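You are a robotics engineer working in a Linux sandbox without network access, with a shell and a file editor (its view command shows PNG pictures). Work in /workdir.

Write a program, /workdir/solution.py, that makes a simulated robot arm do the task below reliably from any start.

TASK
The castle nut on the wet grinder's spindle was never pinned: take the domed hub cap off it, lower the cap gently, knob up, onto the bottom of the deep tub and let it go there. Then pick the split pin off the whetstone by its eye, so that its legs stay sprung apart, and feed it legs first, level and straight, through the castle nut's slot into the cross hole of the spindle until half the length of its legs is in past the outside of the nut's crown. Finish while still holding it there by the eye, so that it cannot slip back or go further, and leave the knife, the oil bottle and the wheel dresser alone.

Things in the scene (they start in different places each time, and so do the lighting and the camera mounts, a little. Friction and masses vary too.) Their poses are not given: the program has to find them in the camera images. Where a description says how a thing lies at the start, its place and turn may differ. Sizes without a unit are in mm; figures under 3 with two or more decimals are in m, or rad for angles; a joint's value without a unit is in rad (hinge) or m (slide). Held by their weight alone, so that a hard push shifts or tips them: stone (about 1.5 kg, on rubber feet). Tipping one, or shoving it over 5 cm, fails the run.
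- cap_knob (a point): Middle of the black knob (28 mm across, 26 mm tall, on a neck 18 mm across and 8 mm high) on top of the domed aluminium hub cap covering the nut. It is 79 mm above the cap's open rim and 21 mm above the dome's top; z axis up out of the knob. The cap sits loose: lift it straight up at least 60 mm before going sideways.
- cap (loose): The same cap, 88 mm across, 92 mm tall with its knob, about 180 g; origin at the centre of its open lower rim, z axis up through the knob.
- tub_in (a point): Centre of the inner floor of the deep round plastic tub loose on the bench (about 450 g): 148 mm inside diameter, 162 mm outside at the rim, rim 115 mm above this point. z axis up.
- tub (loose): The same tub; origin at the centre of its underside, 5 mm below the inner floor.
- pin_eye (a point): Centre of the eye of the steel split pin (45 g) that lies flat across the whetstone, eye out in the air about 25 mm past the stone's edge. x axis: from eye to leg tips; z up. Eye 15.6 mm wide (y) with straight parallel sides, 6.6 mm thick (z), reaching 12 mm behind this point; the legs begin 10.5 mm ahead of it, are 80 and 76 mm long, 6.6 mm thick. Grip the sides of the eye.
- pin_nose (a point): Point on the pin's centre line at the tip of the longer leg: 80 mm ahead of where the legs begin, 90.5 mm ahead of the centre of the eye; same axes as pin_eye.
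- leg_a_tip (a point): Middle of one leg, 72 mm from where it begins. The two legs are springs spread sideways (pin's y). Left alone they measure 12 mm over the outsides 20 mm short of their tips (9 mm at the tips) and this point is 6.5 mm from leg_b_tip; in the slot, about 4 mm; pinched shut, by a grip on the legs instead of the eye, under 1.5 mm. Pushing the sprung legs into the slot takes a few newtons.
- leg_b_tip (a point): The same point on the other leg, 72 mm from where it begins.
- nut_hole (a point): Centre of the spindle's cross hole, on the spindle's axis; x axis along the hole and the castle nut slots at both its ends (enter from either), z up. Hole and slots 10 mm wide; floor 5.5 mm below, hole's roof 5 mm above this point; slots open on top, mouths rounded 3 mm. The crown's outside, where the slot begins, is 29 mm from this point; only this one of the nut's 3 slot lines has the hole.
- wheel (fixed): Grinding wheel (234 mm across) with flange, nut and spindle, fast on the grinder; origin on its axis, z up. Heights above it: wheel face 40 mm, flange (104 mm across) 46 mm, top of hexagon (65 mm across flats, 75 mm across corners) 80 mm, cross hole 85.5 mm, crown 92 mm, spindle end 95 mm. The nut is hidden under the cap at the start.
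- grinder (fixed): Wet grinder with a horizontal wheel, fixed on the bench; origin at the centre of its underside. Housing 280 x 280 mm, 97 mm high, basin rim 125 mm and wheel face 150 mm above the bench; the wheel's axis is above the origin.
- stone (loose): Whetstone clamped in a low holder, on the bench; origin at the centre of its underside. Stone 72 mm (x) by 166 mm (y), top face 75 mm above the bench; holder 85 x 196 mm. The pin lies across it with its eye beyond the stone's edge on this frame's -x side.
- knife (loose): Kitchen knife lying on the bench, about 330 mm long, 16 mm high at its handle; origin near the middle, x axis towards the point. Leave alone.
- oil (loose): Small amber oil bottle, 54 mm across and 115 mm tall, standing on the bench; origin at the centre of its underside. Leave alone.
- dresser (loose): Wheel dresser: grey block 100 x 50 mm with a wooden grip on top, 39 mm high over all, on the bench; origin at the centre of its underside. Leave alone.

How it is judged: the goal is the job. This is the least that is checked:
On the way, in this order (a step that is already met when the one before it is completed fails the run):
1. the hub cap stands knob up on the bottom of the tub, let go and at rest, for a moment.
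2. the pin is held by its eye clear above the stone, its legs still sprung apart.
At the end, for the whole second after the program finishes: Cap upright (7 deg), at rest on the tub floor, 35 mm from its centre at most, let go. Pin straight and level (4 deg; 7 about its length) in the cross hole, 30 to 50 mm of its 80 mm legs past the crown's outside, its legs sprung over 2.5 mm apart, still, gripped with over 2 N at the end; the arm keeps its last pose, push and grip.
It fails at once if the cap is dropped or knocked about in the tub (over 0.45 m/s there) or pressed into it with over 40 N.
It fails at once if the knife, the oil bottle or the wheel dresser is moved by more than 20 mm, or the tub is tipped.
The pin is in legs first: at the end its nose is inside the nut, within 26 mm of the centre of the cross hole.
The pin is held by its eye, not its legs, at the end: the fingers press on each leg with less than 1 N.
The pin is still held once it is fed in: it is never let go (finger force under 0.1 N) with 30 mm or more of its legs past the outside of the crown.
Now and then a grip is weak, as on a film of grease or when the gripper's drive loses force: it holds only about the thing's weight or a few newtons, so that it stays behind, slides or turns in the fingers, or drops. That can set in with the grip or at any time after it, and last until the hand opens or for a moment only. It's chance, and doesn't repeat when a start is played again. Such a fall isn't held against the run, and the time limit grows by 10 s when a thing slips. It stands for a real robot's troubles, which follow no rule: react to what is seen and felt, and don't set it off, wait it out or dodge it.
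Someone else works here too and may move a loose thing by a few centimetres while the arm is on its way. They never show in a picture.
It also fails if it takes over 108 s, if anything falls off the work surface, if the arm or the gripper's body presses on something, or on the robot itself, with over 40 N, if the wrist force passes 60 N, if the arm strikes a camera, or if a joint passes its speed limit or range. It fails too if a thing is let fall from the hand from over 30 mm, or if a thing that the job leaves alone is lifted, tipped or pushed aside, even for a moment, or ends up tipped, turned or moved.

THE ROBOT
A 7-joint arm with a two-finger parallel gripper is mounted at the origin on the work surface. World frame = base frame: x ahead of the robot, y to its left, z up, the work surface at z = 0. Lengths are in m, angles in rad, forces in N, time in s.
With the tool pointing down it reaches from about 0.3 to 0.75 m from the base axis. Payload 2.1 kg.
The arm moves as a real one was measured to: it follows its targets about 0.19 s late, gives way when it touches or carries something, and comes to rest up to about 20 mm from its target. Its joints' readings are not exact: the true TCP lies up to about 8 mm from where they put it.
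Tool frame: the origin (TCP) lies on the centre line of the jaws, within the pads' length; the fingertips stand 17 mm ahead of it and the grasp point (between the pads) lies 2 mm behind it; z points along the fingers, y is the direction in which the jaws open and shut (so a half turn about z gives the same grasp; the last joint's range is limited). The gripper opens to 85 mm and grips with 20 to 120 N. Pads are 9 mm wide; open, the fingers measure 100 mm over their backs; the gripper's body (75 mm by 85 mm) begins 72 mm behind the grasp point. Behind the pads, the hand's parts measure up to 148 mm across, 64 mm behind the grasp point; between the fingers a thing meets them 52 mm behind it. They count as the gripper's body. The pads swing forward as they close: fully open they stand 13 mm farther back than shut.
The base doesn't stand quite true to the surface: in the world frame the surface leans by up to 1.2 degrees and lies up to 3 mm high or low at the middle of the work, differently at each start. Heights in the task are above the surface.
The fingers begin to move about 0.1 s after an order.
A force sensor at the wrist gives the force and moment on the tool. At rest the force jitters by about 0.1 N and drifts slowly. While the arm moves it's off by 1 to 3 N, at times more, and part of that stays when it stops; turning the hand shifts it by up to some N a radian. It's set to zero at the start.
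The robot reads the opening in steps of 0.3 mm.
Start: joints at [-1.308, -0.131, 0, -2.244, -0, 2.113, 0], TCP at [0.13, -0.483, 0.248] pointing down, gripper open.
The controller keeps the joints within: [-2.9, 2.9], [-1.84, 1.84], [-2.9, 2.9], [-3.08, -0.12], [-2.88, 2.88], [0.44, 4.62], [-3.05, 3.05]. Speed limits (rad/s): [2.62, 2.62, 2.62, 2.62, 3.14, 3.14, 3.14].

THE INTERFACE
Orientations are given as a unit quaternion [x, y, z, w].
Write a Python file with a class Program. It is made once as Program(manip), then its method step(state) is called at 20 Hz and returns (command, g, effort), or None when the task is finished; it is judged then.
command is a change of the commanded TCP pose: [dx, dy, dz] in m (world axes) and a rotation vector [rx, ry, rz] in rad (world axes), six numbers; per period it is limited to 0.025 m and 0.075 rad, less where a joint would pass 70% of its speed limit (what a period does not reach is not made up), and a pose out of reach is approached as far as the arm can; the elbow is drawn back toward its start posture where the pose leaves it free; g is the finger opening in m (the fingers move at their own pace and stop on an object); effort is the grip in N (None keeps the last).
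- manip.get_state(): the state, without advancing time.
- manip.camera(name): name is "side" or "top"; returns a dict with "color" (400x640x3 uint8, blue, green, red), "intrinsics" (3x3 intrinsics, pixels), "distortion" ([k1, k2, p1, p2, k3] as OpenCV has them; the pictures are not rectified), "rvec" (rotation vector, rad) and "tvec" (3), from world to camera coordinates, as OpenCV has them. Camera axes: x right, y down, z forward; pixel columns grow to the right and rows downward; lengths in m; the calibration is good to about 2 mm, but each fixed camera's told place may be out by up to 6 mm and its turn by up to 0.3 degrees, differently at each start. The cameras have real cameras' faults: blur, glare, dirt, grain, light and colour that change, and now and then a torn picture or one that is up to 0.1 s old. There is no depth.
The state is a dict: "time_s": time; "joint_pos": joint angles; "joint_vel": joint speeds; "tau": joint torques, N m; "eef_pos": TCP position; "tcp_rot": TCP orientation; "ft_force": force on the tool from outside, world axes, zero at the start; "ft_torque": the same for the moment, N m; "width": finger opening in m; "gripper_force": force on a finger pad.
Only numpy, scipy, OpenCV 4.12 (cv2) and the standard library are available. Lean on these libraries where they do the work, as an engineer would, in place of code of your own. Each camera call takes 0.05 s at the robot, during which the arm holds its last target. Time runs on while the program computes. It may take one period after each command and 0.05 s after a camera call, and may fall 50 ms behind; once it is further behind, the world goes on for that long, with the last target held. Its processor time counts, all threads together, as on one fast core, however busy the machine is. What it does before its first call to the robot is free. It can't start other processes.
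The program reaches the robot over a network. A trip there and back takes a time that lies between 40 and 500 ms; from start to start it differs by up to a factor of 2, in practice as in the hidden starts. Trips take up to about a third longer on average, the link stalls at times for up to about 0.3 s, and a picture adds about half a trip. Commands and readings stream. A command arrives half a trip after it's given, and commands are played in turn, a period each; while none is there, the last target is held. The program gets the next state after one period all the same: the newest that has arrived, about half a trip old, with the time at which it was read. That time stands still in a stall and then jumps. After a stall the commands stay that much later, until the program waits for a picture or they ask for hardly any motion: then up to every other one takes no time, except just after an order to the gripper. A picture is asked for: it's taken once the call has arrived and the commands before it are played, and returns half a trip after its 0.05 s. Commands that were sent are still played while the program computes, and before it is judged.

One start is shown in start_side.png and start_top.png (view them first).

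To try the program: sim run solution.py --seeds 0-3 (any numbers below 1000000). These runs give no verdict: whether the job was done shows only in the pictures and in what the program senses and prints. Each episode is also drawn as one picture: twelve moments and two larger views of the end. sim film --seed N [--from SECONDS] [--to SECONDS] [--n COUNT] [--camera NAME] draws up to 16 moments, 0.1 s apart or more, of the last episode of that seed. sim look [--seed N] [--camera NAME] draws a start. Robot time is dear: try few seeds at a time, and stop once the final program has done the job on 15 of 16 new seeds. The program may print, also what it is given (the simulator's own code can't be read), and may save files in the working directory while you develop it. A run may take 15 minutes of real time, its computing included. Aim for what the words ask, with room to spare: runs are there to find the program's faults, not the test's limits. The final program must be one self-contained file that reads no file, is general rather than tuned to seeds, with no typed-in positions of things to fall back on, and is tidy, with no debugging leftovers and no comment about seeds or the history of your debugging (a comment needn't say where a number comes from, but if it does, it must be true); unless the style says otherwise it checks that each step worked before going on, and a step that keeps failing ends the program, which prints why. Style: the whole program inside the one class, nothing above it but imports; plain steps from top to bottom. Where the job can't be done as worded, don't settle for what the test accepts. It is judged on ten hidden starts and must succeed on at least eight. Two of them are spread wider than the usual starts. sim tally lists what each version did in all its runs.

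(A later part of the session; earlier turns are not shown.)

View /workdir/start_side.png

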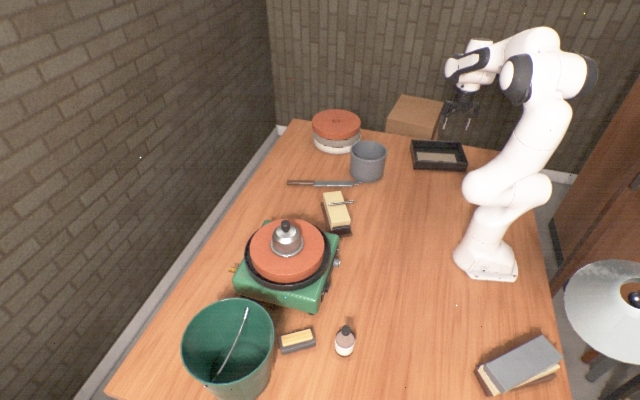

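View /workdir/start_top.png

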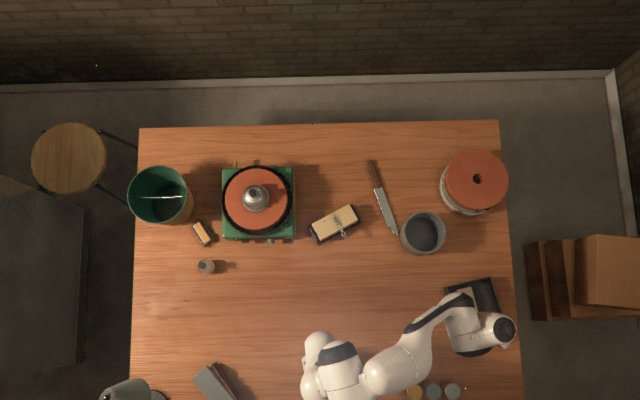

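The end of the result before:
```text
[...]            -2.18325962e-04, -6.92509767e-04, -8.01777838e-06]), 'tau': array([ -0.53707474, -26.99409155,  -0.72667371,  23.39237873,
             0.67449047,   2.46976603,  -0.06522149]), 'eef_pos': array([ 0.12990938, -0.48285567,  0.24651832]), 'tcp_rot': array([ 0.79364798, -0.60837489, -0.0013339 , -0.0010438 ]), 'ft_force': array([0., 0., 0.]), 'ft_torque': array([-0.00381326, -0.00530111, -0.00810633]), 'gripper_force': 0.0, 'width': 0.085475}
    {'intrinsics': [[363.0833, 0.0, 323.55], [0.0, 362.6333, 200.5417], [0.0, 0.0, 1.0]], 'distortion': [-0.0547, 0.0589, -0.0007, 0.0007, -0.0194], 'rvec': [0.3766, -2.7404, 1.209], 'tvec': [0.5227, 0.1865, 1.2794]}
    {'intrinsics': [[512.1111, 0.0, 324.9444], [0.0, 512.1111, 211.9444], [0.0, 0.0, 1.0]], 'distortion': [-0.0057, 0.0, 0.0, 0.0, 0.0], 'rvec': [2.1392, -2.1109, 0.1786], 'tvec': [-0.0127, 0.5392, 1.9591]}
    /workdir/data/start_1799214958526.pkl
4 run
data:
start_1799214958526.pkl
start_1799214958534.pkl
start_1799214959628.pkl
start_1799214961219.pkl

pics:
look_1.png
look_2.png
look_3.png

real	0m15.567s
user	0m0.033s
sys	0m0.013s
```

```bash
cd /workdir; mv data/start_1799214961219.pkl data/s0.pkl; mv data/start_1799214958534.pkl data/s1.pkl; mv data/start_1799214959628.pkl data/s2.pkl; mv data/start_1799214958526.pkl data/s3.pkl
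cat > dev/u.py <<'E'
import numpy as np, cv2, pickle
def load(n): return pickle.load(open(f'/workdir/data/{n}.pkl','rb'))
def proj(c,P):
    P=np.asarray(P,float)
    return cv2.projectPoints(P.reshape(-1,3),np.array(c['rvec']),np.array(c['tvec']),np.array(c['intrinsics']),np.array(c['distortion']))[0].reshape(P.shape[:-1]+(2,))
def ortho(c,cx,cy,z,half,res,img=None):
    a=np.arange(-half,half,res)
    X,Y=np.meshgrid(cx-a,cy-a,indexing='ij')
    uv=proj(c,np.stack([X,Y,X*0+z],-1)).astype(np.float32)
    return cv2.remap(c['color'] if img is None else img,uv[...,0],uv[...,1],cv2.INTER_CUBIC)
def centre(c):
    R=cv2.Rodrigues(np.array(c['rvec']))[0]; return -R.T@np.array(c['tvec'])
E
cat > dev/v1.py <<'E'
from u import *
rows=[]
for s in range(4):
    d=load(f's{s}'); print(centre(d['top'][0]),centre(d['side'][0]))
    rows.append(cv2.resize(d['top'][0]['color'][130:330,180:480],None,fx=3,fy=3,interpolation=cv2.INTER_CUBIC))
cv2.imwrite('/workdir/pics/a.png',np.vstack([np.hstack(rows[:2]),np.hstack(rows[2:])]))
E
python3 dev/v1.py
```

View /workdir/pics/a.png

```text
[ 0.20152738 -0.02343648  2.01995922] [0.26967249 0.91418341 1.02589871]
[0.23333613 0.02191787 2.00456294] [0.30252517 0.92408741 1.01180828]
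[ 0.19094919 -0.0366819   1.99826456] [0.26719277 0.91970293 1.02810407]
[ 0.18713304 -0.02542488  2.02318455] [0.26601266 0.92965515 1.0049004 ]
```

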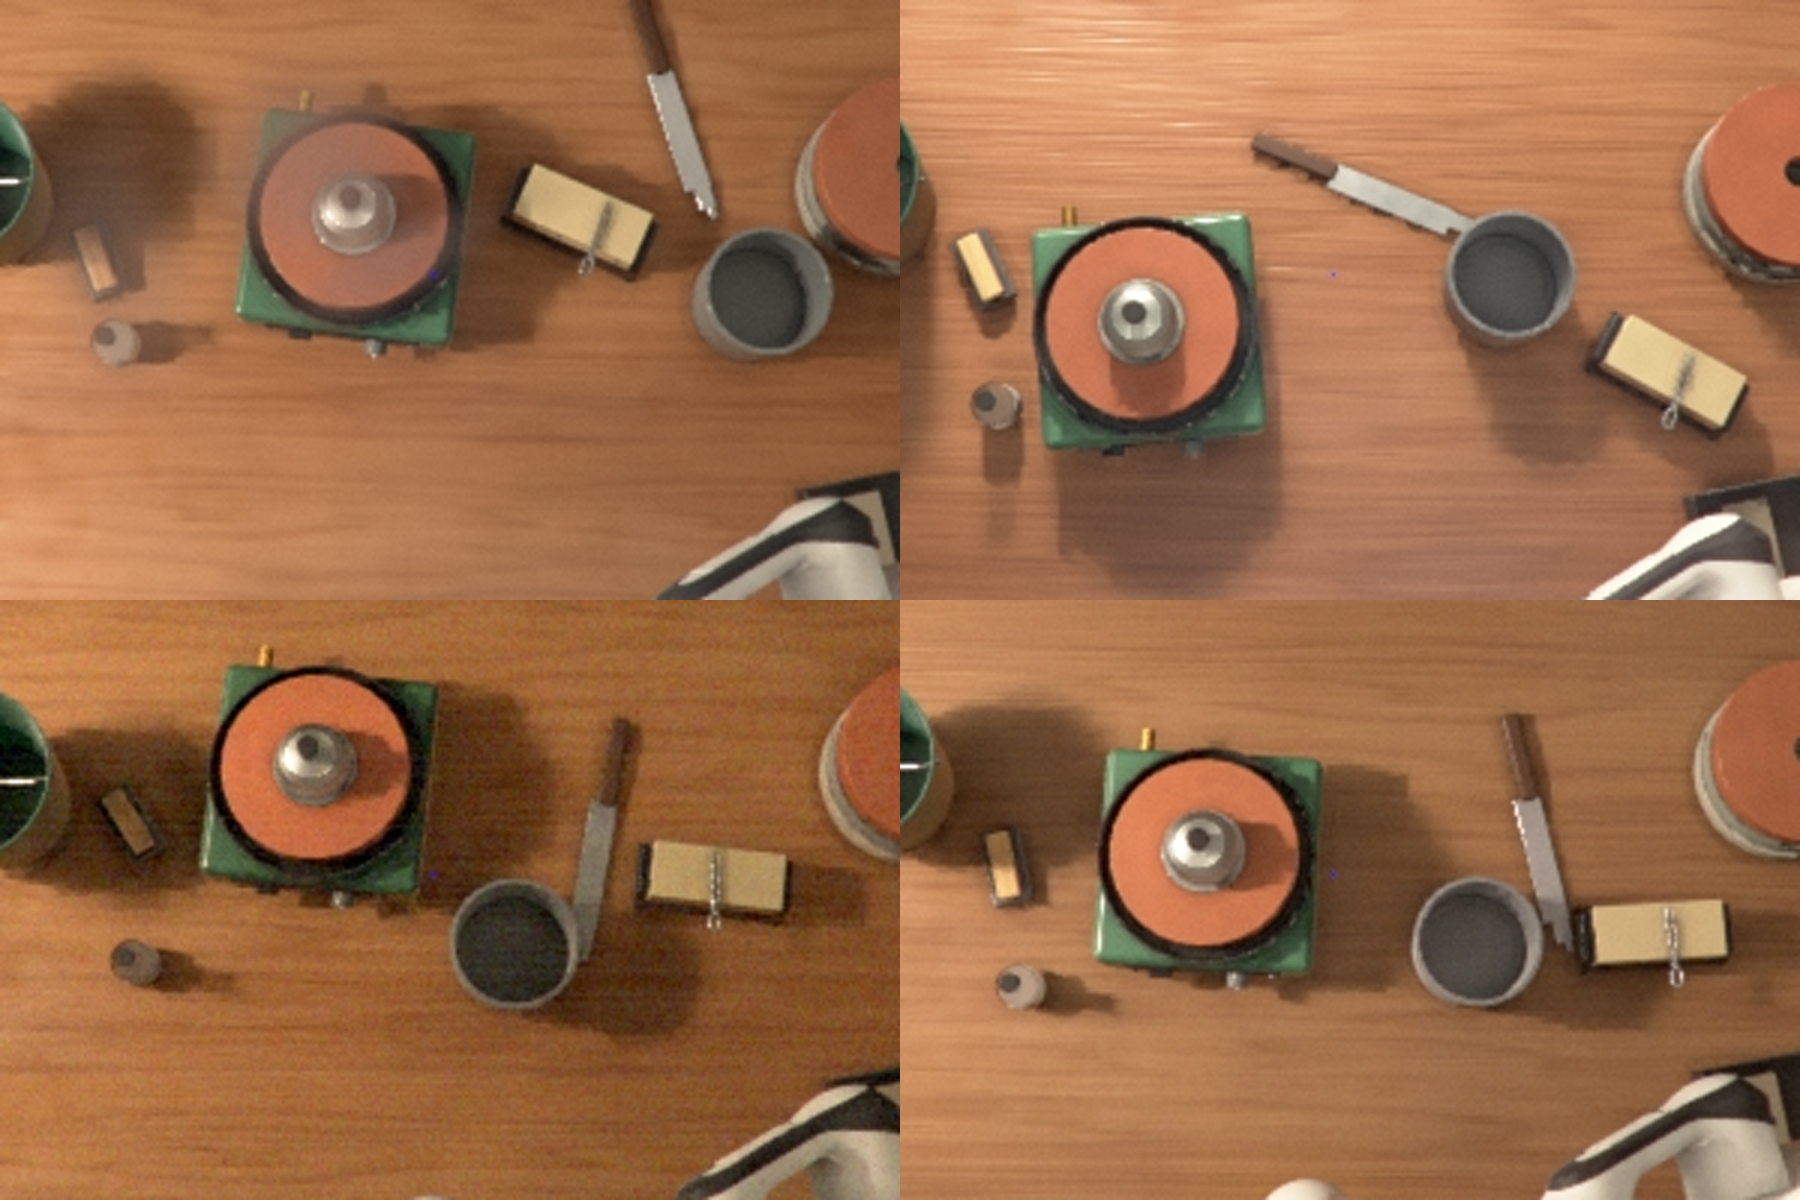

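```bash
cd /workdir; for s in $(seq 4 23); do sim look --seed $s --camera top >/dev/null; done; ls pics; cat > dev/v2.py <<'E'
from u import *
import glob
ims=[cv2.imread(glob.glob(f'/workdir/pics/look_{s}[._]*')[0])[100:400,110:530] for s in range(4,24)]
cv2.imwrite('/workdir/pics/a.png',np.vstack([np.hstack(ims[i:i+4]) for i in range(0,20,4)]))
E
python3 dev/v2.py
```

View /workdir/pics/a.png

```text
a.png
look_1.png
look_10.png
look_11.png
look_12.png
look_13.png
look_14.png
look_15.png
look_16.png
look_17.png
look_18.png
look_19.png
look_2.png
look_20.png
look_21.png
look_22.png
look_23.png
look_24.png
look_3.png
look_5.png
look_6.png
look_7.png
look_8.png
look_9.png
Traceback (most recent call last):
  File "/workdir/dev/v2.py", line 3, in <module>
    ims=[cv2.imread(glob.glob(f'/workdir/pics/look_{s}[._]*')[0])[100:400,110:530] for s in range(4,24)]
                    ~~~~~~~~~~~~~~~~~~~~~~~~~~~~~~~~~~~~~~~~~^^^
IndexError: list index out of range
```

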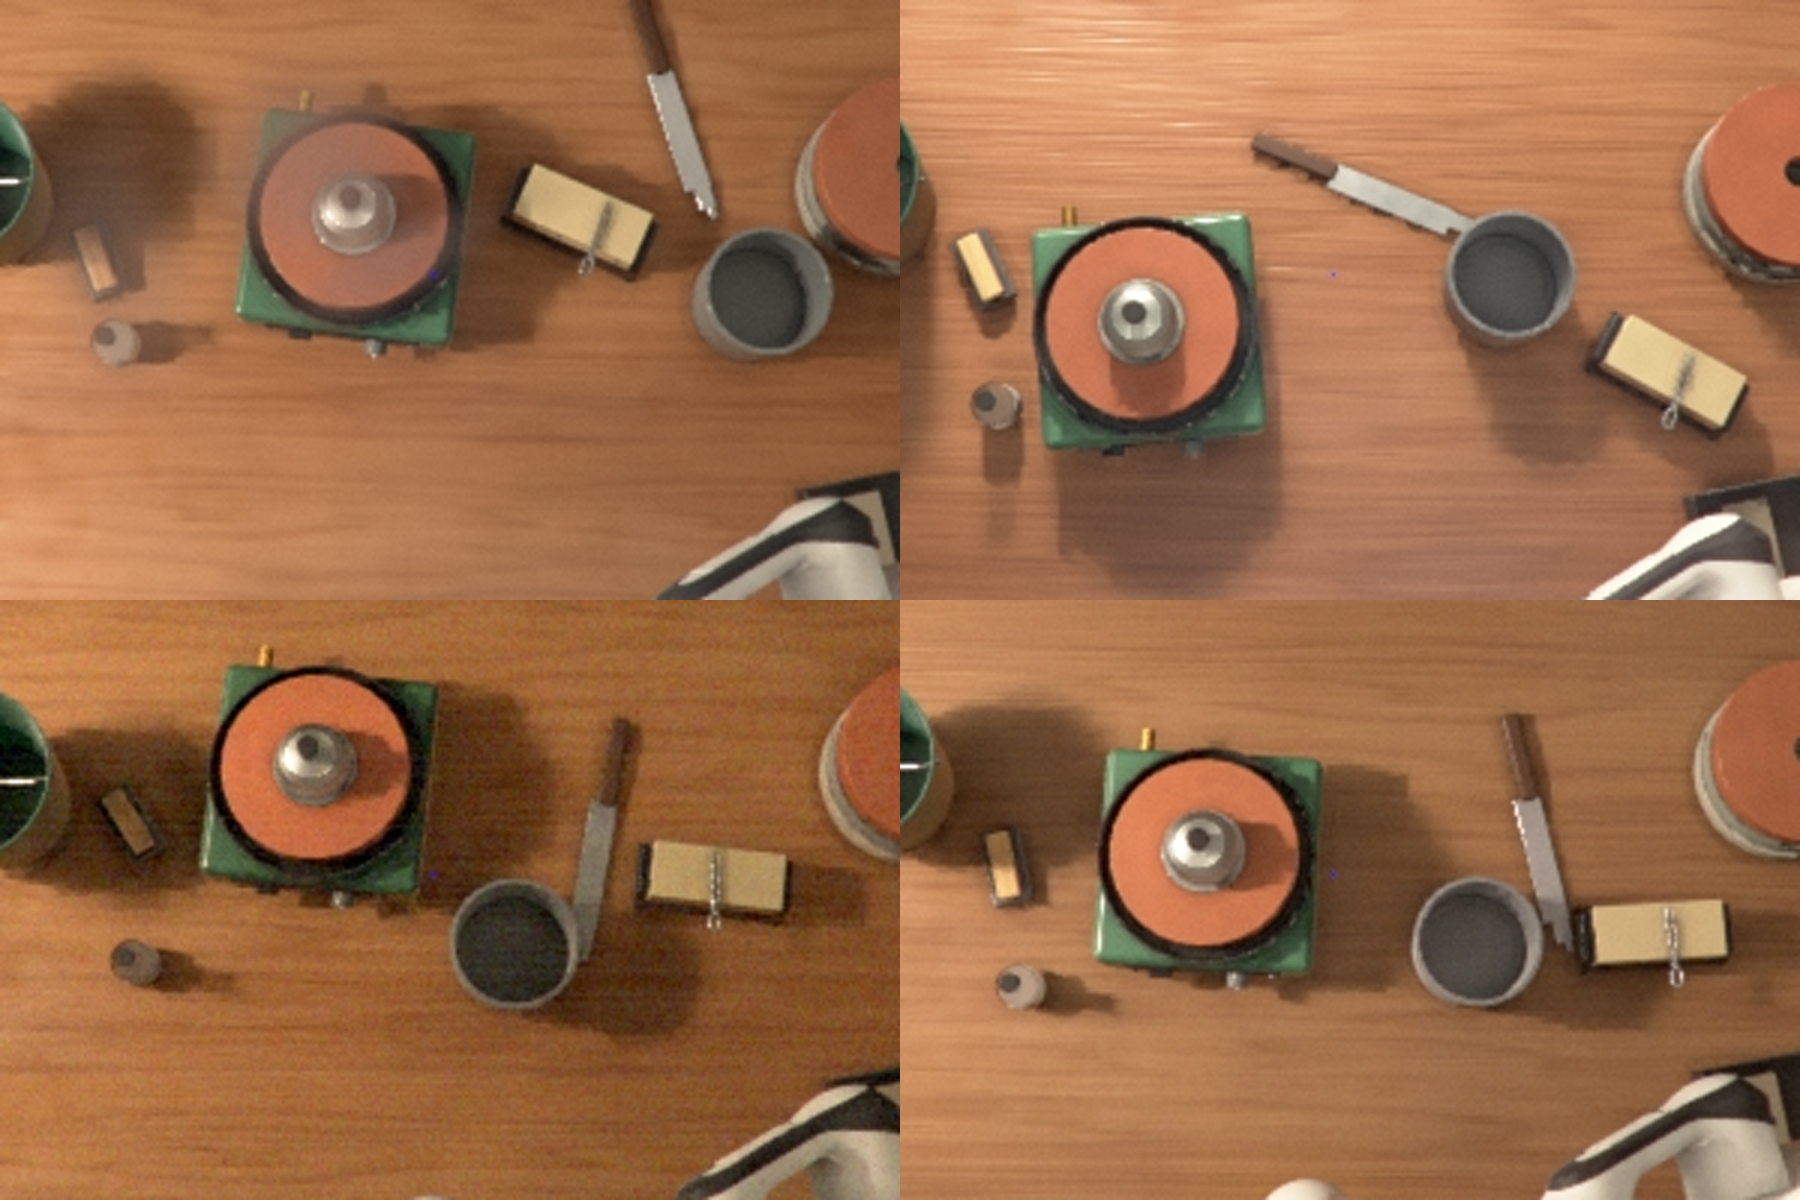

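```bash
cd /workdir; sed -i 's/range(4,24)/range(5,25)/' dev/v2.py; python3 dev/v2.py; mkdir -p data/looks; for s in $(seq 5 24); do cp pics/look_$s.png data/looks/top_$((s-1)).png; done
```

View /workdir/pics/a.png

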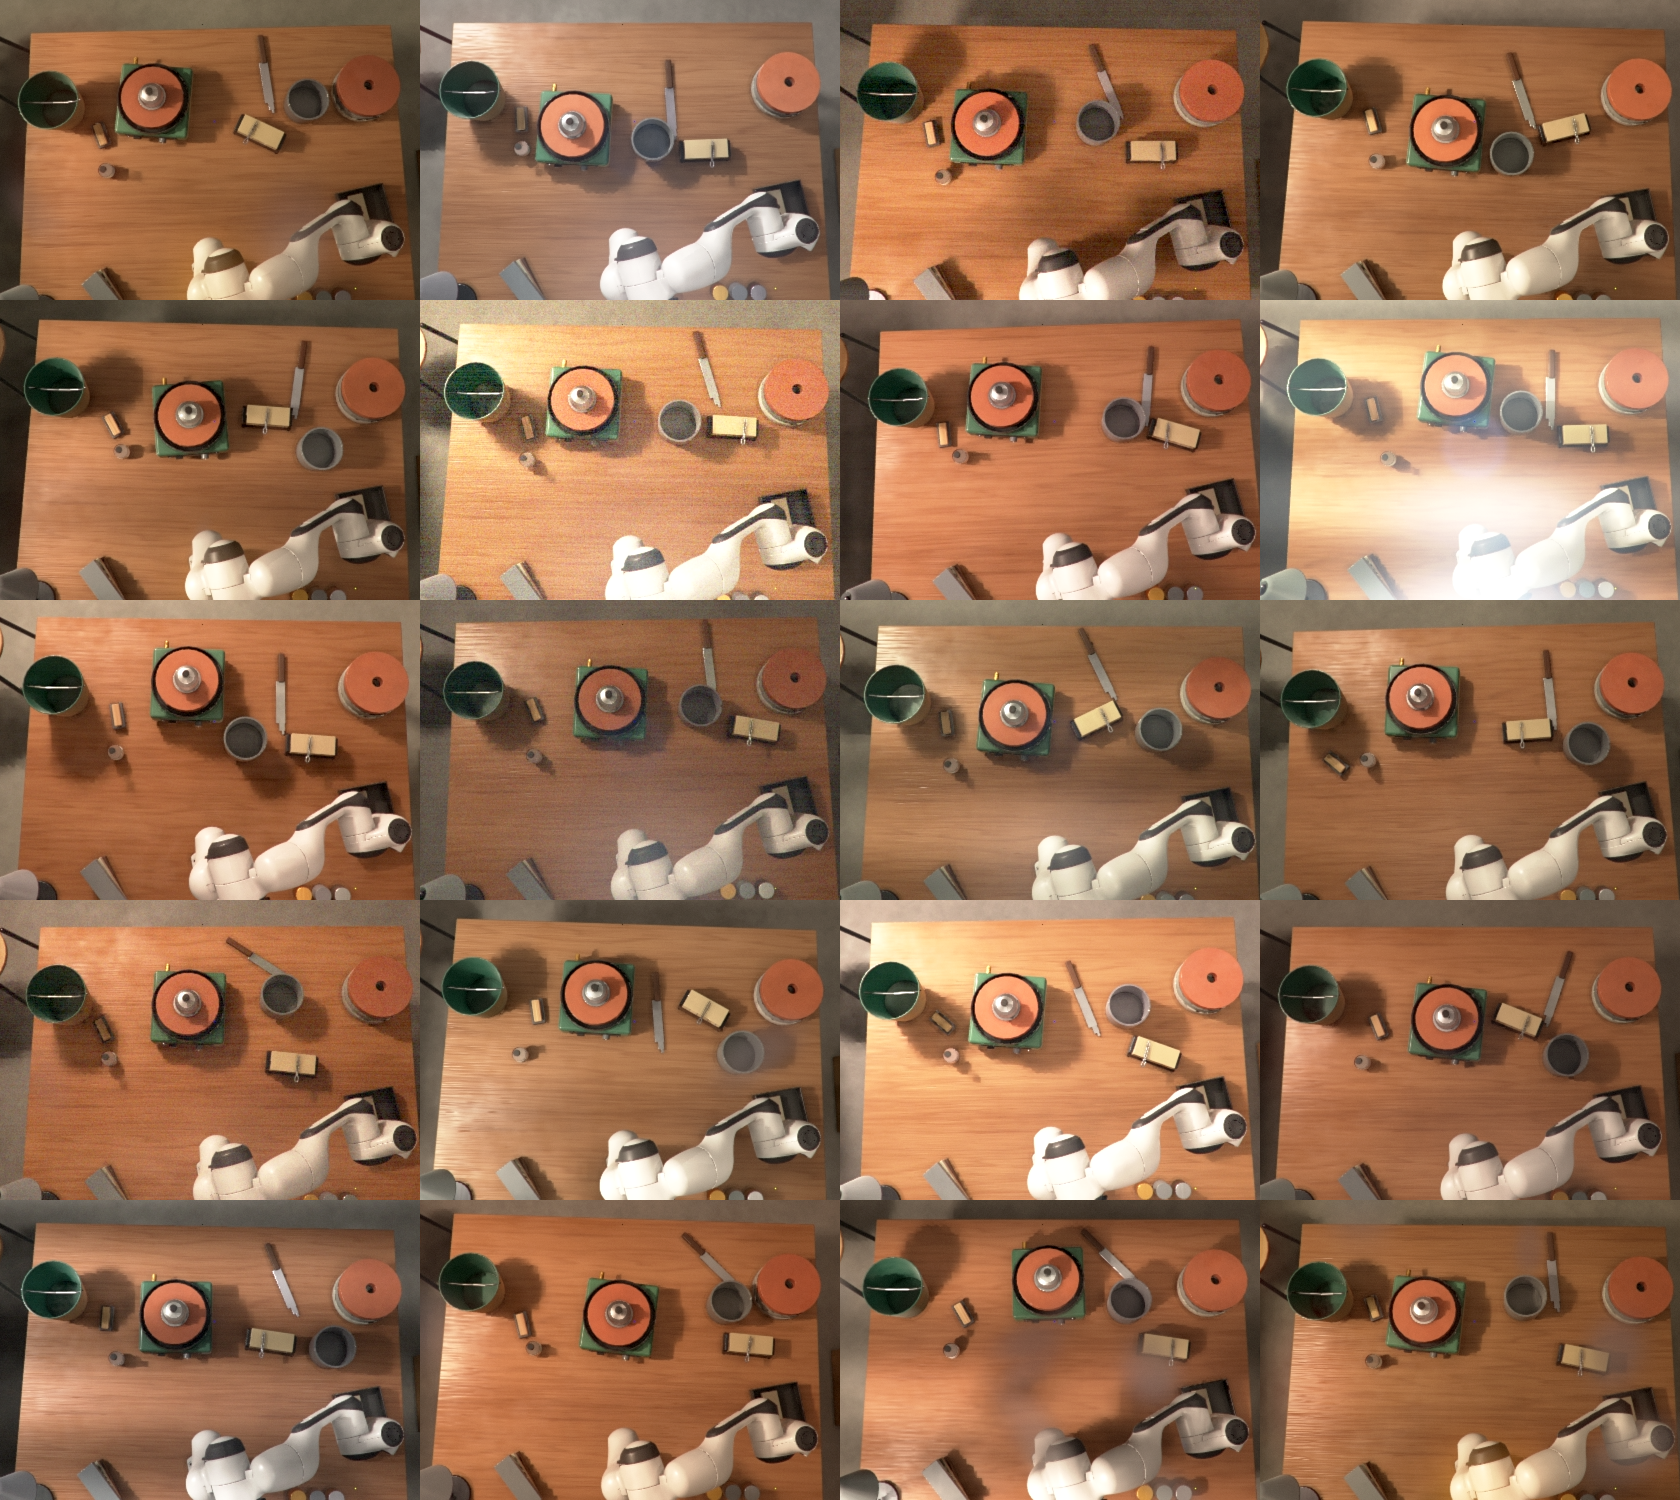

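```bash
cd /workdir; cat > dev/vis.py <<'E'
import cv2
import numpy as np
from scipy import ndimage, optimize
from scipy.spatial.transform import Rotation


class Vis:
    @staticmethod
    def project(view, points):
        """Pixel coordinates of world points (any leading shape)."""
        p = np.asarray(points, float) @ cv2.Rodrigues(np.asarray(view["rvec"], float))[0].T + view["tvec"]
        x, y = p[..., 0] / p[..., 2], p[..., 1] / p[..., 2]
        k1, k2, p1, p2, k3 = view["distortion"]
        r = x * x + y * y
        radial = 1 + r * (k1 + r * (k2 + r * k3))
        u = x * radial + 2 * p1 * x * y + p2 * (r + 2 * x * x)
        v = y * radial + 2 * p2 * x * y + p1 * (r + 2 * y * y)
        k = np.asarray(view["intrinsics"])
        return np.stack([k[0, 0] * u + k[0, 2], k[1, 1] * v + k[1, 2]], -1)

    def sample(self, view, points):
        """Colours seen at a 2-D array of world points."""
        uv = self.project(view, points).astype(np.float32)
        return cv2.remap(view["color"], uv, None, cv2.INTER_CUBIC, borderMode=cv2.BORDER_REPLICATE)

    @staticmethod
    def place(pose, x, y, z):
        """World points from coordinates in a level frame at pose = (x, y, yaw)."""
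        c, s = np.cos(pose[2]), np.sin(pose[2])
        return np.stack(np.broadcast_arrays(pose[0] + c * x - s * y, pose[1] + s * x + c * y, z), -1)

    def search(self, view, z, paint, yaws, near=None):
        step = 0.005
        if near is None:
            xs, ys = np.arange(0.05, 0.95, step), np.arange(-0.8, 0.8, step)
        else:
            xs, ys = (np.arange(-0.23, 0.23, step) + c for c in near[:2])
        bench = self.sample(view, self.place((0, 0, 0), xs[:, None], ys, z))
        best = (-1, None)
        for yaw in yaws:
            template = paint(yaw, step).astype(np.float32)
            _, score, _, (j, i) = cv2.minMaxLoc(cv2.matchTemplate(self.tones(bench), self.tones(template), cv2.TM_CCOEFF_NORMED))
            half = len(template) // 2
            if score > best[0]:
                best = (score, np.array([xs[i + half], ys[j + half], yaw]))
        return best

    @staticmethod
    def tones(im):
        b, g, r = np.moveaxis(np.log(np.maximum(im, 0) + 20), -1, 0)
        return np.stack([g, 2 * (r - g), 1.5 * (g - b)], -1).astype(np.float32)

    def grid(self, half, yaw, step):
        a = np.arange(-round(half / step), round(half / step) + 1) * step
        p = self.place((0, 0, -yaw), a[:, None], a, 0)
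        return p[..., 0], p[..., 1]

    def p_wheel(self, yaw, step):
        r = np.hypot(*self.grid(0.135, yaw, step))[..., None]
        return np.select([r < .044, r < .117, r < .137], [(130, 140, 150), (60, 95, 190), (25, 25, 30)], (60, 90, 45))

    def p_tub(self, yaw, step):
        r = np.hypot(*self.grid(0.10, yaw, step))[..., None]
        return np.select([r < .058, r < .083], [(52, 54, 56), (85, 88, 95)], (60, 95, 150))

    def p_stone(self, yaw, step):
        x, y = (np.abs(a)[..., None] for a in self.grid(0.105, yaw, step))
        return np.select([(x < .036) & (y < .083), (x < .0425) & (y < .098)], [(100, 165, 200), (35, 35, 40)], (60, 95, 150))

    def fit_outline(self, view, pose, z, outline, normals, weights):
        """Snap a level outline onto the edge where the weighted colour falls outwards."""
        pose = np.array(pose, float)
        for reach in (0.010, 0.005):
            t = np.arange(-reach, reach, 0.0005)
            x, y = np.moveaxis(outline[:, None] + normals[:, None] * t[:, None], -1, 0)
            world = self.place(pose, x, y, z)
            fall = -ndimage.gaussian_filter1d(self.sample(view, world) @ np.array(weights, np.float32), 2, axis=1, order=1, mode='nearest')
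            off = t[fall.argmax(1)]
            a = np.c_[normals, outline[:, 0] * normals[:, 1] - outline[:, 1] * normals[:, 0], np.ones(len(off))]
            w0 = np.clip(fall.max(1) / np.median(fall.max(1)), 0, 1); w = w0
            for _ in range(8):
                d = np.linalg.lstsq(a * w[:, None], off * w, rcond=1e-6)[0]
                miss = off - a @ d
                w = w0 / np.hypot(1, miss / 0.001)
            pose = np.r_[self.place(pose, d[0], d[1], 0)[:2], pose[2] + d[2]]
        return pose, np.mean(np.abs(miss) < 0.0015), d[3]

    def fit_circle(self, view, pose, z, radius, weights):
        a = np.linspace(0, 2 * np.pi, 90, endpoint=False)
        n = np.c_[np.cos(a), np.sin(a)]
        return self.fit_outline(view, (pose[0], pose[1], 0), z, radius * n, n, weights)

    def fit_stone(self, view, pose, z):
        long, short = np.linspace(-.075, .075, 40), np.linspace(-.029, .029, 16)
        o = np.r_[np.c_[long * 0 + .036, long], np.c_[short, short * 0 + .083]]
        n = np.r_[[(1., 0)] * 40, [(0, 1.)] * 16]
        return self.fit_outline(view, pose, z, np.r_[o, -o], np.r_[n, -n], (0, 1, 0))
E
cat > dev/v3.py <<'E'
from u import *
from vis import Vis
import time
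V=Vis(); np.set_printoptions(precision=4,suppress=True,linewidth=200)
views=[]
for s in range(24):
    if s<4: d=load(f's{s}'); v=dict(d['top'][0]); sd=dict(d['side'][0]); sd['color']=sd['color'].astype(np.float32)
    else: v=dict(v); v['color']=cv2.imread(f'/workdir/data/looks/top_{s}.png')
    v['color']=v['color'].astype(np.float32)
    t=time.process_time()
    sw,w=V.search(v,.15,V.p_wheel,[0]); st,tb=V.search(v,.10,V.p_tub,[0]); ss,so=V.search(v,.075,V.p_stone,np.radians(np.arange(-90,90,10)))
    w2=V.fit_circle(v,w,.15,.117,(0,-.5,1)); k=V.fit_circle(v,w2[0],.275,.014,(-1,-1,-1)); t2=V.fit_circle(v,tb,.12,.081,(1,0,-1)); s2=V.fit_stone(v,so,.075)
    print(s,'%.2f %.2f %.2f'%(sw,st,ss),*[np.r_[a[0],a[1],a[2]] for a in (w2,k,t2,s2)],'%.2f'%(time.process_time()-t))
    if s<4: print('   side',V.fit_circle(sd,w2[0],.15,.117,(0,-.5,1)),V.fit_stone(sd,s2[0],.075))
    a=np.arange(-.11,.11,.001)
    views.append(np.hstack([V.sample(v,V.place(s2[0],-a[:,None],-a,.078)),V.sample(v,V.place(t2[0],-a[:,None],-a,.12))]))
cv2.imwrite('/workdir/pics/a.png',np.vstack([np.hstack(views[i:i+4]) for i in range(0,24,4)]))
E
python3 dev/v3.py
```

View /workdir/pics/a.png

```text
0 0.68 0.77 0.61 [0.585  0.101  0.     0.9111 0.0001] [ 0.5781  0.0968  0.      0.8    -0.    ] [ 0.4989 -0.4167  0.      0.7556  0.0003] [ 0.6043 -0.1902 -0.407   0.9643  0.0002] 0.25
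   side (array([ 0.5823,  0.1066, -0.    ]), np.float64(0.8444444444444444), np.float64(-0.0015836912359700305)) (array([ 0.6019, -0.1798, -0.4081]), np.float64(0.8214285714285714), np.float64(-0.0007482414790329282))
1 0.73 0.80 0.60 [ 0.455   0.2302  0.      0.9556 -0.0006] [ 0.4507  0.2255  0.      1.     -0.0004] [ 0.5258 -0.2229 -0.      0.7    -0.0003] [ 0.4144 -0.4363 -0.4887  0.8571 -0.0002] 0.22
   side (array([ 0.4568,  0.2208, -0.    ]), np.float64(0.6444444444444445), np.float64(-0.0005536136581279552)) (array([ 0.4167, -0.4476, -0.4782]), np.float64(0.8303571428571429), np.float64(0.0012526785237181983))
2 0.69 0.70 0.55 [ 0.6435  0.1754 -0.      0.9333  0.0004] [ 0.6357  0.1698  0.      0.9889 -0.0011] [ 0.4242 -0.0718  0.      0.5778  0.0003] [ 0.517  -0.3289 -0.1179  0.9107  0.    ] 0.23
   side (array([ 0.6449,  0.1771, -0.    ]), np.float64(0.6666666666666666), np.float64(-0.00013032330439685771)) (array([ 0.5185, -0.3184, -0.122 ]), np.float64(0.9821428571428571), np.float64(-0.0003572440304040802))
3 0.74 0.70 0.59 [0.5138 0.1575 0.     0.9333 0.0002] [ 0.5061  0.1527 -0.      1.     -0.0006] [ 0.409  -0.1844  0.      0.7667  0.0008] [ 0.4311 -0.4189  0.0722  0.9643  0.0003] 0.23
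   side (array([ 0.5181,  0.1639, -0.    ]), np.float64(0.7111111111111111), np.float64(0.0006164936545533561)) (array([ 0.4354, -0.413 ,  0.0757]), np.float64(0.8839285714285714), np.float64(5.484642588787128e-05))
4 0.70 0.83 0.61 [ 0.5778  0.2314  0.      0.9444 -0.0009] [ 0.571   0.2251 -0.      0.8556 -0.0001] [ 0.5813 -0.3567 -0.      0.7444 -0.0005] [ 0.4601 -0.1802 -0.4278  0.6875  0.0022] 0.23
5 0.76 0.67 0.62 [ 0.4707  0.2268  0.      0.9222 -0.0005] [ 0.4641  0.2191 -0.      1.     -0.0012] [ 0.4277 -0.0741  0.      0.6333 -0.001 ] [ 0.3977 -0.2778  0.0515  0.9643 -0.0004] 0.23
6 0.74 0.75 0.62 [ 0.4767  0.247  -0.      0.9778  0.0019] [ 0.4738  0.2395  0.      0.9111 -0.    ] [ 0.4951 -0.1685 -0.      0.6333  0.0005] [ 0.3906 -0.3807  0.0109  0.9554  0.002 ] 0.22
7 0.72 0.77 0.54 [0.4555 0.1036 0.     0.9889 0.0007] [ 0.4521  0.1    -0.      0.9889 -0.0003] [ 0.3733 -0.145  -0.      0.7333  0.0007] [ 0.4806 -0.3538  0.2575  0.875   0.0009] 0.22
8 0.70 0.84 0.59 [ 0.5104  0.0902  0.      0.9667 -0.0003] [ 0.5052  0.0851 -0.      0.8667 -0.0006] [ 0.3946 -0.4045  0.      0.7778 -0.0006] [ 0.5257 -0.2095 -0.0639  0.875  -0.0002] 0.22
9 0.68 0.77 0.57 [0.5688 0.1924 0.     0.9111 0.0004] [ 0.5642  0.1872  0.      0.8222 -0.0024] [ 0.4977 -0.1738 -0.      0.6111 -0.0007] [ 0.4883 -0.3872 -0.0544  0.8929  0.0003] 0.22
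10 0.72 0.70 0.57 [ 0.5824  0.1943 -0.      0.8778 -0.0005] [ 0.5764  0.1908 -0.      0.8444 -0.0003] [ 0.5071 -0.2662  0.      0.6333 -0.0002] [ 0.4595 -0.4701 -0.2812  0.6161  0.0015] 0.22
11 0.71 0.64 0.65 [ 0.6247  0.0694  0.      0.9444 -0.0004] [ 0.6155  0.067   0.      0.8444 -0.0015] [ 0.5333 -0.1824  0.      0.7333 -0.0019] [ 0.4554 -0.4265  0.0373  0.9018  0.0005] 0.23
12 0.70 0.75 0.54 [0.6454 0.1022 0.     0.9778 0.0011] [ 0.6354  0.0976 -0.      0.8    -0.0011] [ 0.4307 -0.1203  0.      0.7889  0.0006] [ 0.4153 -0.3799 -0.0608  0.8304  0.0014] 0.23
13 0.76 0.78 0.59 [ 0.5704  0.0899  0.      0.9667 -0.0001] [ 0.5625  0.0868  0.      0.8222 -0.0008] [ 0.5571 -0.2541 -0.      0.5889 -0.0004] [ 0.4795 -0.4717 -0.1578  0.9375 -0.    ] 0.23
14 0.76 0.78 0.58 [ 0.5137  0.146  -0.      1.      0.0007] [ 0.5073  0.141   0.      0.9444 -0.0009] [ 0.4679 -0.4014  0.      0.7778  0.0004] [ 0.5143 -0.1682  0.4691  0.9554  0.0008] 0.21
15 0.71 0.84 0.54 [ 0.5763  0.2    -0.      0.9556 -0.0004] [ 0.5674  0.1939 -0.      0.6889 -0.001 ] [ 0.4148 -0.4298  0.      0.7889 -0.0005] [ 0.472  -0.2105  0.0807  0.9196  0.0003] 0.23
16 0.72 0.80 0.56 [0.5544 0.0982 0.     0.9778 0.0004] [ 0.5488  0.0953 -0.      0.9111 -0.0006] [ 0.6001 -0.259  -0.      0.6556  0.0005] [ 0.3449 -0.3033 -0.0956  0.9018  0.0013] 0.23
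17 0.76 0.77 0.62 [ 0.5915  0.142  -0.      0.8556  0.0003] [0.5845 0.1351 0.     0.8778 0.0003] [ 0.3826 -0.4083 -0.      0.8    -0.0007] [ 0.5532 -0.2766 -0.5104  0.6786  0.0029] 0.23
18 0.69 0.83 0.62 [ 0.539   0.1768 -0.      0.9889  0.0013] [ 0.5309  0.1703 -0.      0.9556 -0.001 ] [ 0.5582 -0.2846 -0.      0.7    -0.    ] [ 0.3856 -0.392  -0.334   0.9286  0.0007] 0.22
19 0.73 0.86 0.63 [ 0.4979  0.0991  0.      0.9778 -0.0002] [ 0.4927  0.0952  0.      1.     -0.0007] [ 0.3709 -0.3502  0.      0.7667 -0.0009] [ 0.5108 -0.1736 -0.3775  0.9554 -0.0002] 0.22
20 0.71 0.82 0.65 [ 0.5163  0.1441  0.      0.9333 -0.0009] [ 0.5115  0.1383 -0.      0.9    -0.0008] [ 0.4024 -0.4538 -0.      0.8556 -0.0008] [ 0.4291 -0.2237 -0.1348  0.9464 -0.0003] 0.22
21 0.73 0.75 0.54 [ 0.5138  0.0545 -0.      0.9556  0.    ] [ 0.5064  0.0503 -0.      1.     -0.0006] [ 0.5756 -0.3688  0.      0.7778 -0.0012] [ 0.4182 -0.4489 -0.0847  0.8304 -0.0003] 0.21
22 0.75 0.79 0.52 [ 0.6502  0.0239 -0.      0.8556  0.0009] [ 0.6435  0.0221  0.      0.8    -0.0011] [ 0.5818 -0.2896  0.      0.5889  0.0003] [ 0.4088 -0.4282 -0.1332  0.8482  0.0015] 0.22
23 0.71 0.77 0.61 [ 0.5256  0.1845 -0.      0.9667  0.0006] [ 0.5206  0.1811 -0.      0.9    -0.0005] [ 0.5934 -0.1965  0.      0.6333 -0.0002] [ 0.365  -0.4253 -0.1903  0.7054  0.0009] 0.22
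[ WARN:0@6.417] global loadsave.cpp:1063 imwrite_ Unsupported depth image for selected encoder is fallbacked to CV_8U.
```

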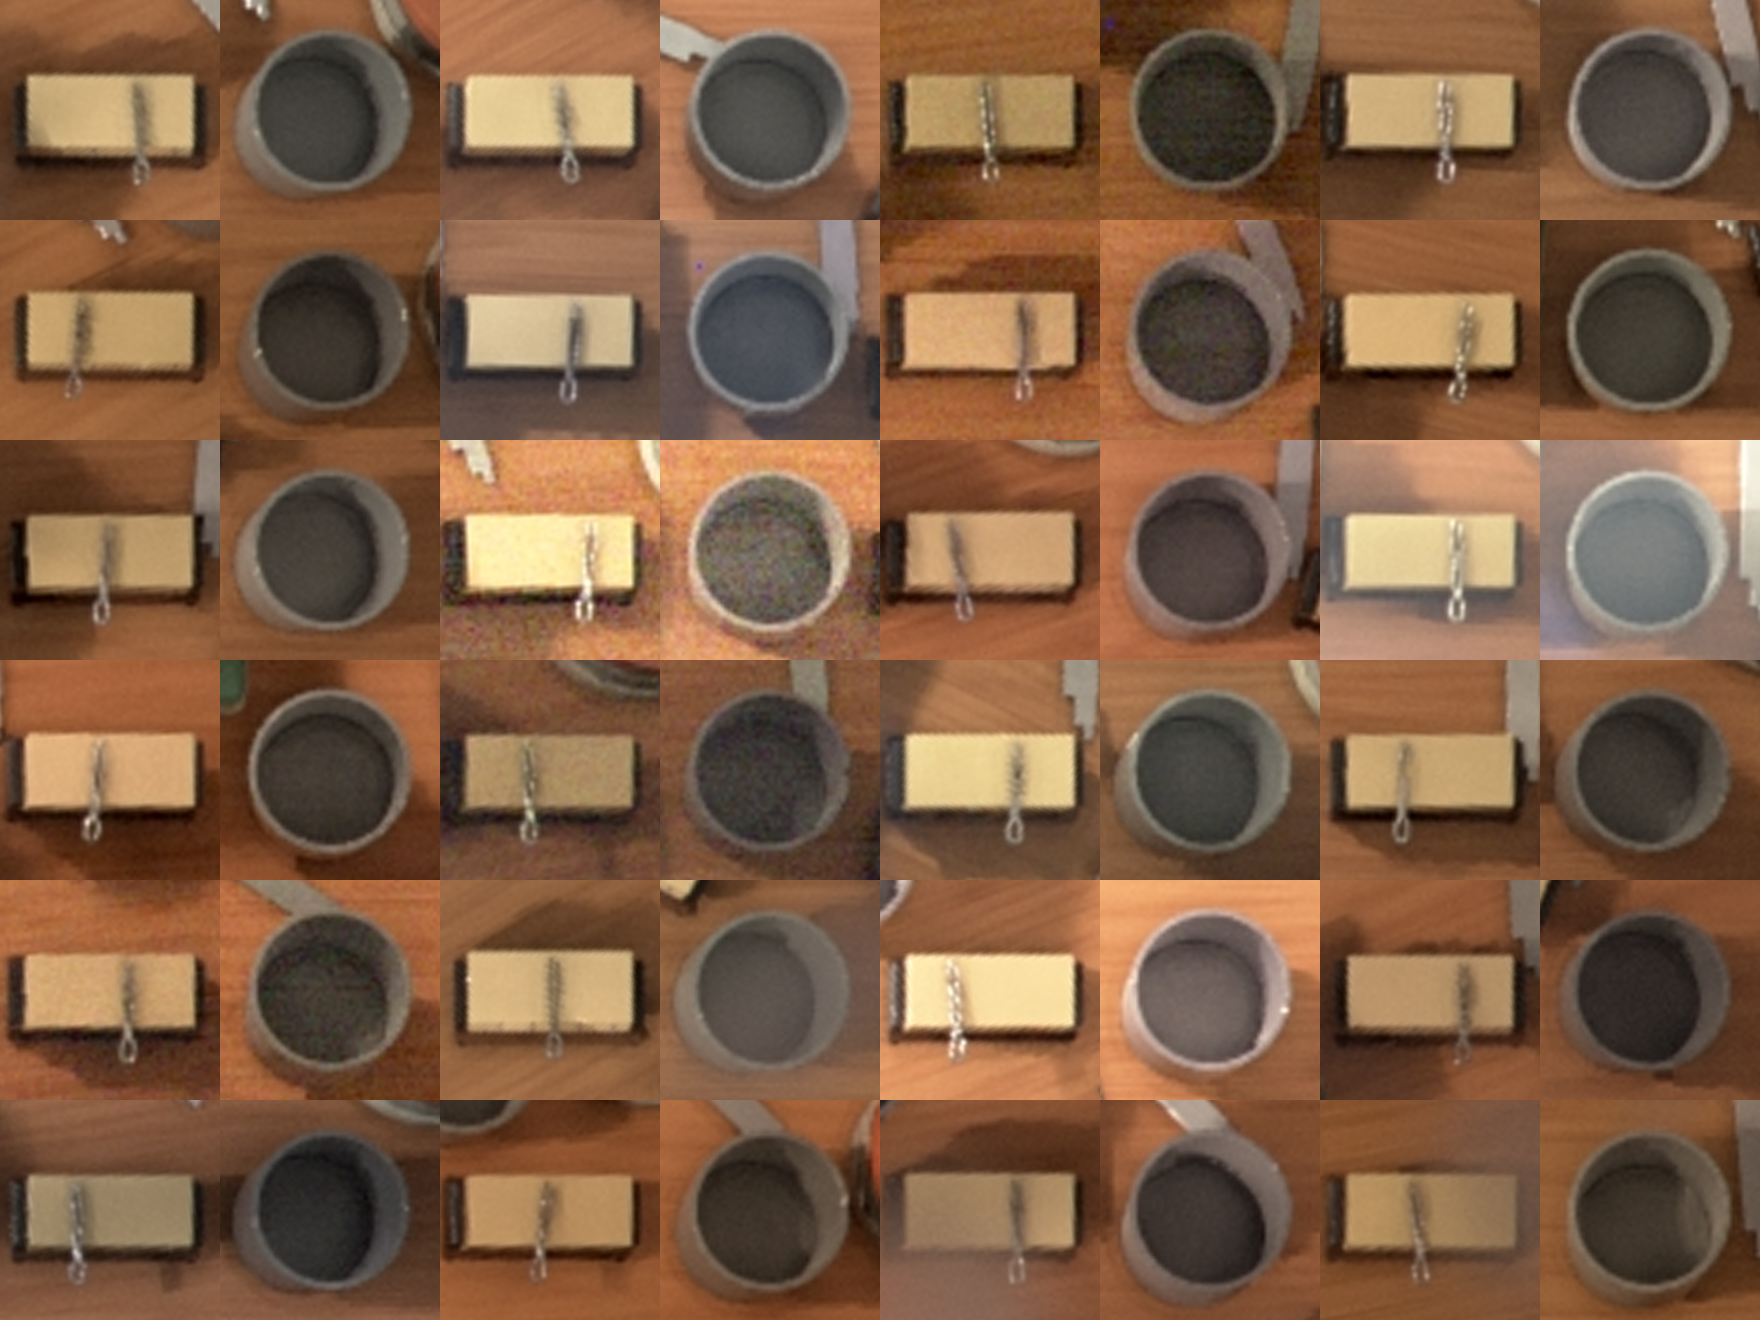

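```bash
cd /workdir; cat > dev/base.py <<'E'

import pickle, time
class Base(Vis):
    def __init__(s, m):
        s.m=m; s.st=m.get_state(); s.p=np.array(s.st['eef_pos']); s.r=Rotation.from_quat(s.st['tcp_rot'])
        s.g=.085; s.e=40; s.log=[]; s.pics=[]; s.tag=''; s.gen=s.run()
    def step(s, st):
        s.st=st; p,r=s.p.copy(),s.r
        try: next(s.gen)
        except StopIteration:
            key=int(abs(s.pics[0][1]['tvec'][2])*1e5)
            pickle.dump((s.log,s.pics),open(f'/workdir/data/{s.NAME}_{key}.pkl','wb')); print(key); return None
        s.log.append(dict(st,cp=s.p.copy(),cr=s.r.as_quat(),tag=s.tag,g=s.g))
        return np.r_[s.p-p,(s.r*r.inv()).as_rotvec()],s.g,s.e
    def look(s,n,tag):
        v=s.m.camera(n); s.pics.append((tag+'_'+n,dict(v),s.m.get_state())); v=dict(v); v['color']=v['color'].astype(np.float32); return v
    def down(s,yaw): return Rotation.from_euler('xz',[np.pi,yaw])
    def move(s,p,r=None,v=.3):
        p0,r0=s.p.copy(),s.r; w=(r*r0.inv()).as_rotvec() if r is not None else np.zeros(3); d=np.array(p)-p0
        n=int(max(np.linalg.norm(d)/v,np.linalg.norm(w)/.8,.4)*20)
        for i in range(1,n+1):
            f=.5-.5*np.cos(np.pi*i/n); s.p=p0+f*d; s.r=Rotation.from_rotvec(f*w)*r0; yield
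    def wait(s,t):
        for i in range(int(t*20)): yield
    def settle(s,p,r,t,k=.06):
        for i in range(int(t*20)):
            s.p=s.p+k*(p-s.st['eef_pos']); s.r=Rotation.from_rotvec(k*(r*Rotation.from_quat(s.st['tcp_rot']).inv()).as_rotvec())*s.r; yield
E
cat > dev/e1b.py <<'E'
class Program(Base):
    NAME='e1'
    def run(s):
        v=s.look('top','start'); sd=s.look('side','start')
        w=s.fit_circle(v,s.search(v,.15,s.p_wheel,[0])[1],.15,.117,(0,-.5,1))[0]
        w2=s.fit_circle(sd,w,.15,.117,(0,-.5,1))[0]; print(w,w2); w=(w+w2)/2
        tb=s.fit_circle(v,s.search(v,.1,s.p_tub,[0])[1],.12,.081,(1,0,-1))[0]
        R=s.down(0); P=lambda z:np.r_[w[:2],z]
        s.tag='go'; yield from s.move(s.p+[0,0,.09]); yield from s.move(P(.31),R); s.tag='wait'; yield from s.wait(1.5)
        s.tag='settle'; yield from s.settle(P(.31),R,3)
        s.look('side','open'); s.look('top','open'); s.g=0; yield from s.wait(1.2); s.look('side','shut'); s.g=.085; yield from s.wait(1)
        s.tag='down'; yield from s.move(s.p-[0,0,.07],v=.1); yield from s.wait(.5); yield from s.settle(P(.24),R,2)
        s.look('side','knob'); s.tag='grip'; s.g=0; yield from s.wait(1.5); s.look('side','grip')
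        s.tag='lift'; yield from s.move(s.p+[0,0,.09],v=.1); yield from s.wait(1); s.look('side','lift'); s.look('top','lift')
        s.tag='totub'; yield from s.move(s.p+np.r_[tb[:2]-w[:2],0]); yield from s.wait(.5); yield from s.settle(np.r_[tb[:2],.33],R,1.5)
        for i in range(3): s.look('side','nut'); s.look('top','nut')
        s.tag='lower'; yield from s.move(s.p-[0,0,.21],v=.15); yield from s.wait(.7); f0=s.st['ft_force'][2]
        s.tag='touch'
        for i in range(80):
            s.p=s.p-[0,0,.001]; yield
            if s.st['ft_force'][2]-f0>4: break
        yield from s.wait(1); s.g=.05; s.tag='open'; yield from s.wait(1); yield from s.move(s.p+[0,0,.2],v=.2); s.look('side','end'); s.look('top','end')
E
cat dev/vis.py dev/base.py dev/e1b.py > dev/e1.py; time sim run dev/e1.py --seeds 0-2; ls pics | grep -v look
```

```text
seed 0: ran (38.97 s)
  peaks (forces smoothed over 0.04 s; joint_speed as a share of its limit): {'wrist_N': 11.17, 'joint_speed': 0.28}
  printed:
    [ 5.84792317e-01  1.00946537e-01 -2.41501252e-20] [ 5.82302060e-01  1.06526269e-01 -8.68926658e-21]
    195055
seed 1: ran (35.22 s)
  peaks (forces smoothed over 0.04 s; joint_speed as a share of its limit): {'wrist_N': 6.21, 'joint_speed': 0.32}
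  printed:
    [4.54973991e-01 2.30206677e-01 1.36590074e-21] [ 4.56836404e-01  2.20726266e-01 -1.04363972e-20]
    193655
seed 2: ran (37.64 s)
  peaks (forces smoothed over 0.04 s; joint_speed as a share of its limit): {'wrist_N': 10.77, 'joint_speed': 0.43}; upsets: ['tub was moved 19 mm at 28.7 s']
  printed:
    [ 6.43465844e-01  1.75293136e-01 -1.55557531e-21] [ 6.44876934e-01  1.77040377e-01 -4.77447116e-21]
    192835
seed 0 drawn, picture: /workdir/pics/film_7_0.png
seed 1 drawn, picture: /workdir/pics/film_7_1.png
seed 2 drawn, picture: /workdir/pics/film_7_2.png
3 run
a.png
film_7_0.png
film_7_1.png
film_7_2.png

real	1m1.039s
user	0m0.030s
sys	0m0.011s
```

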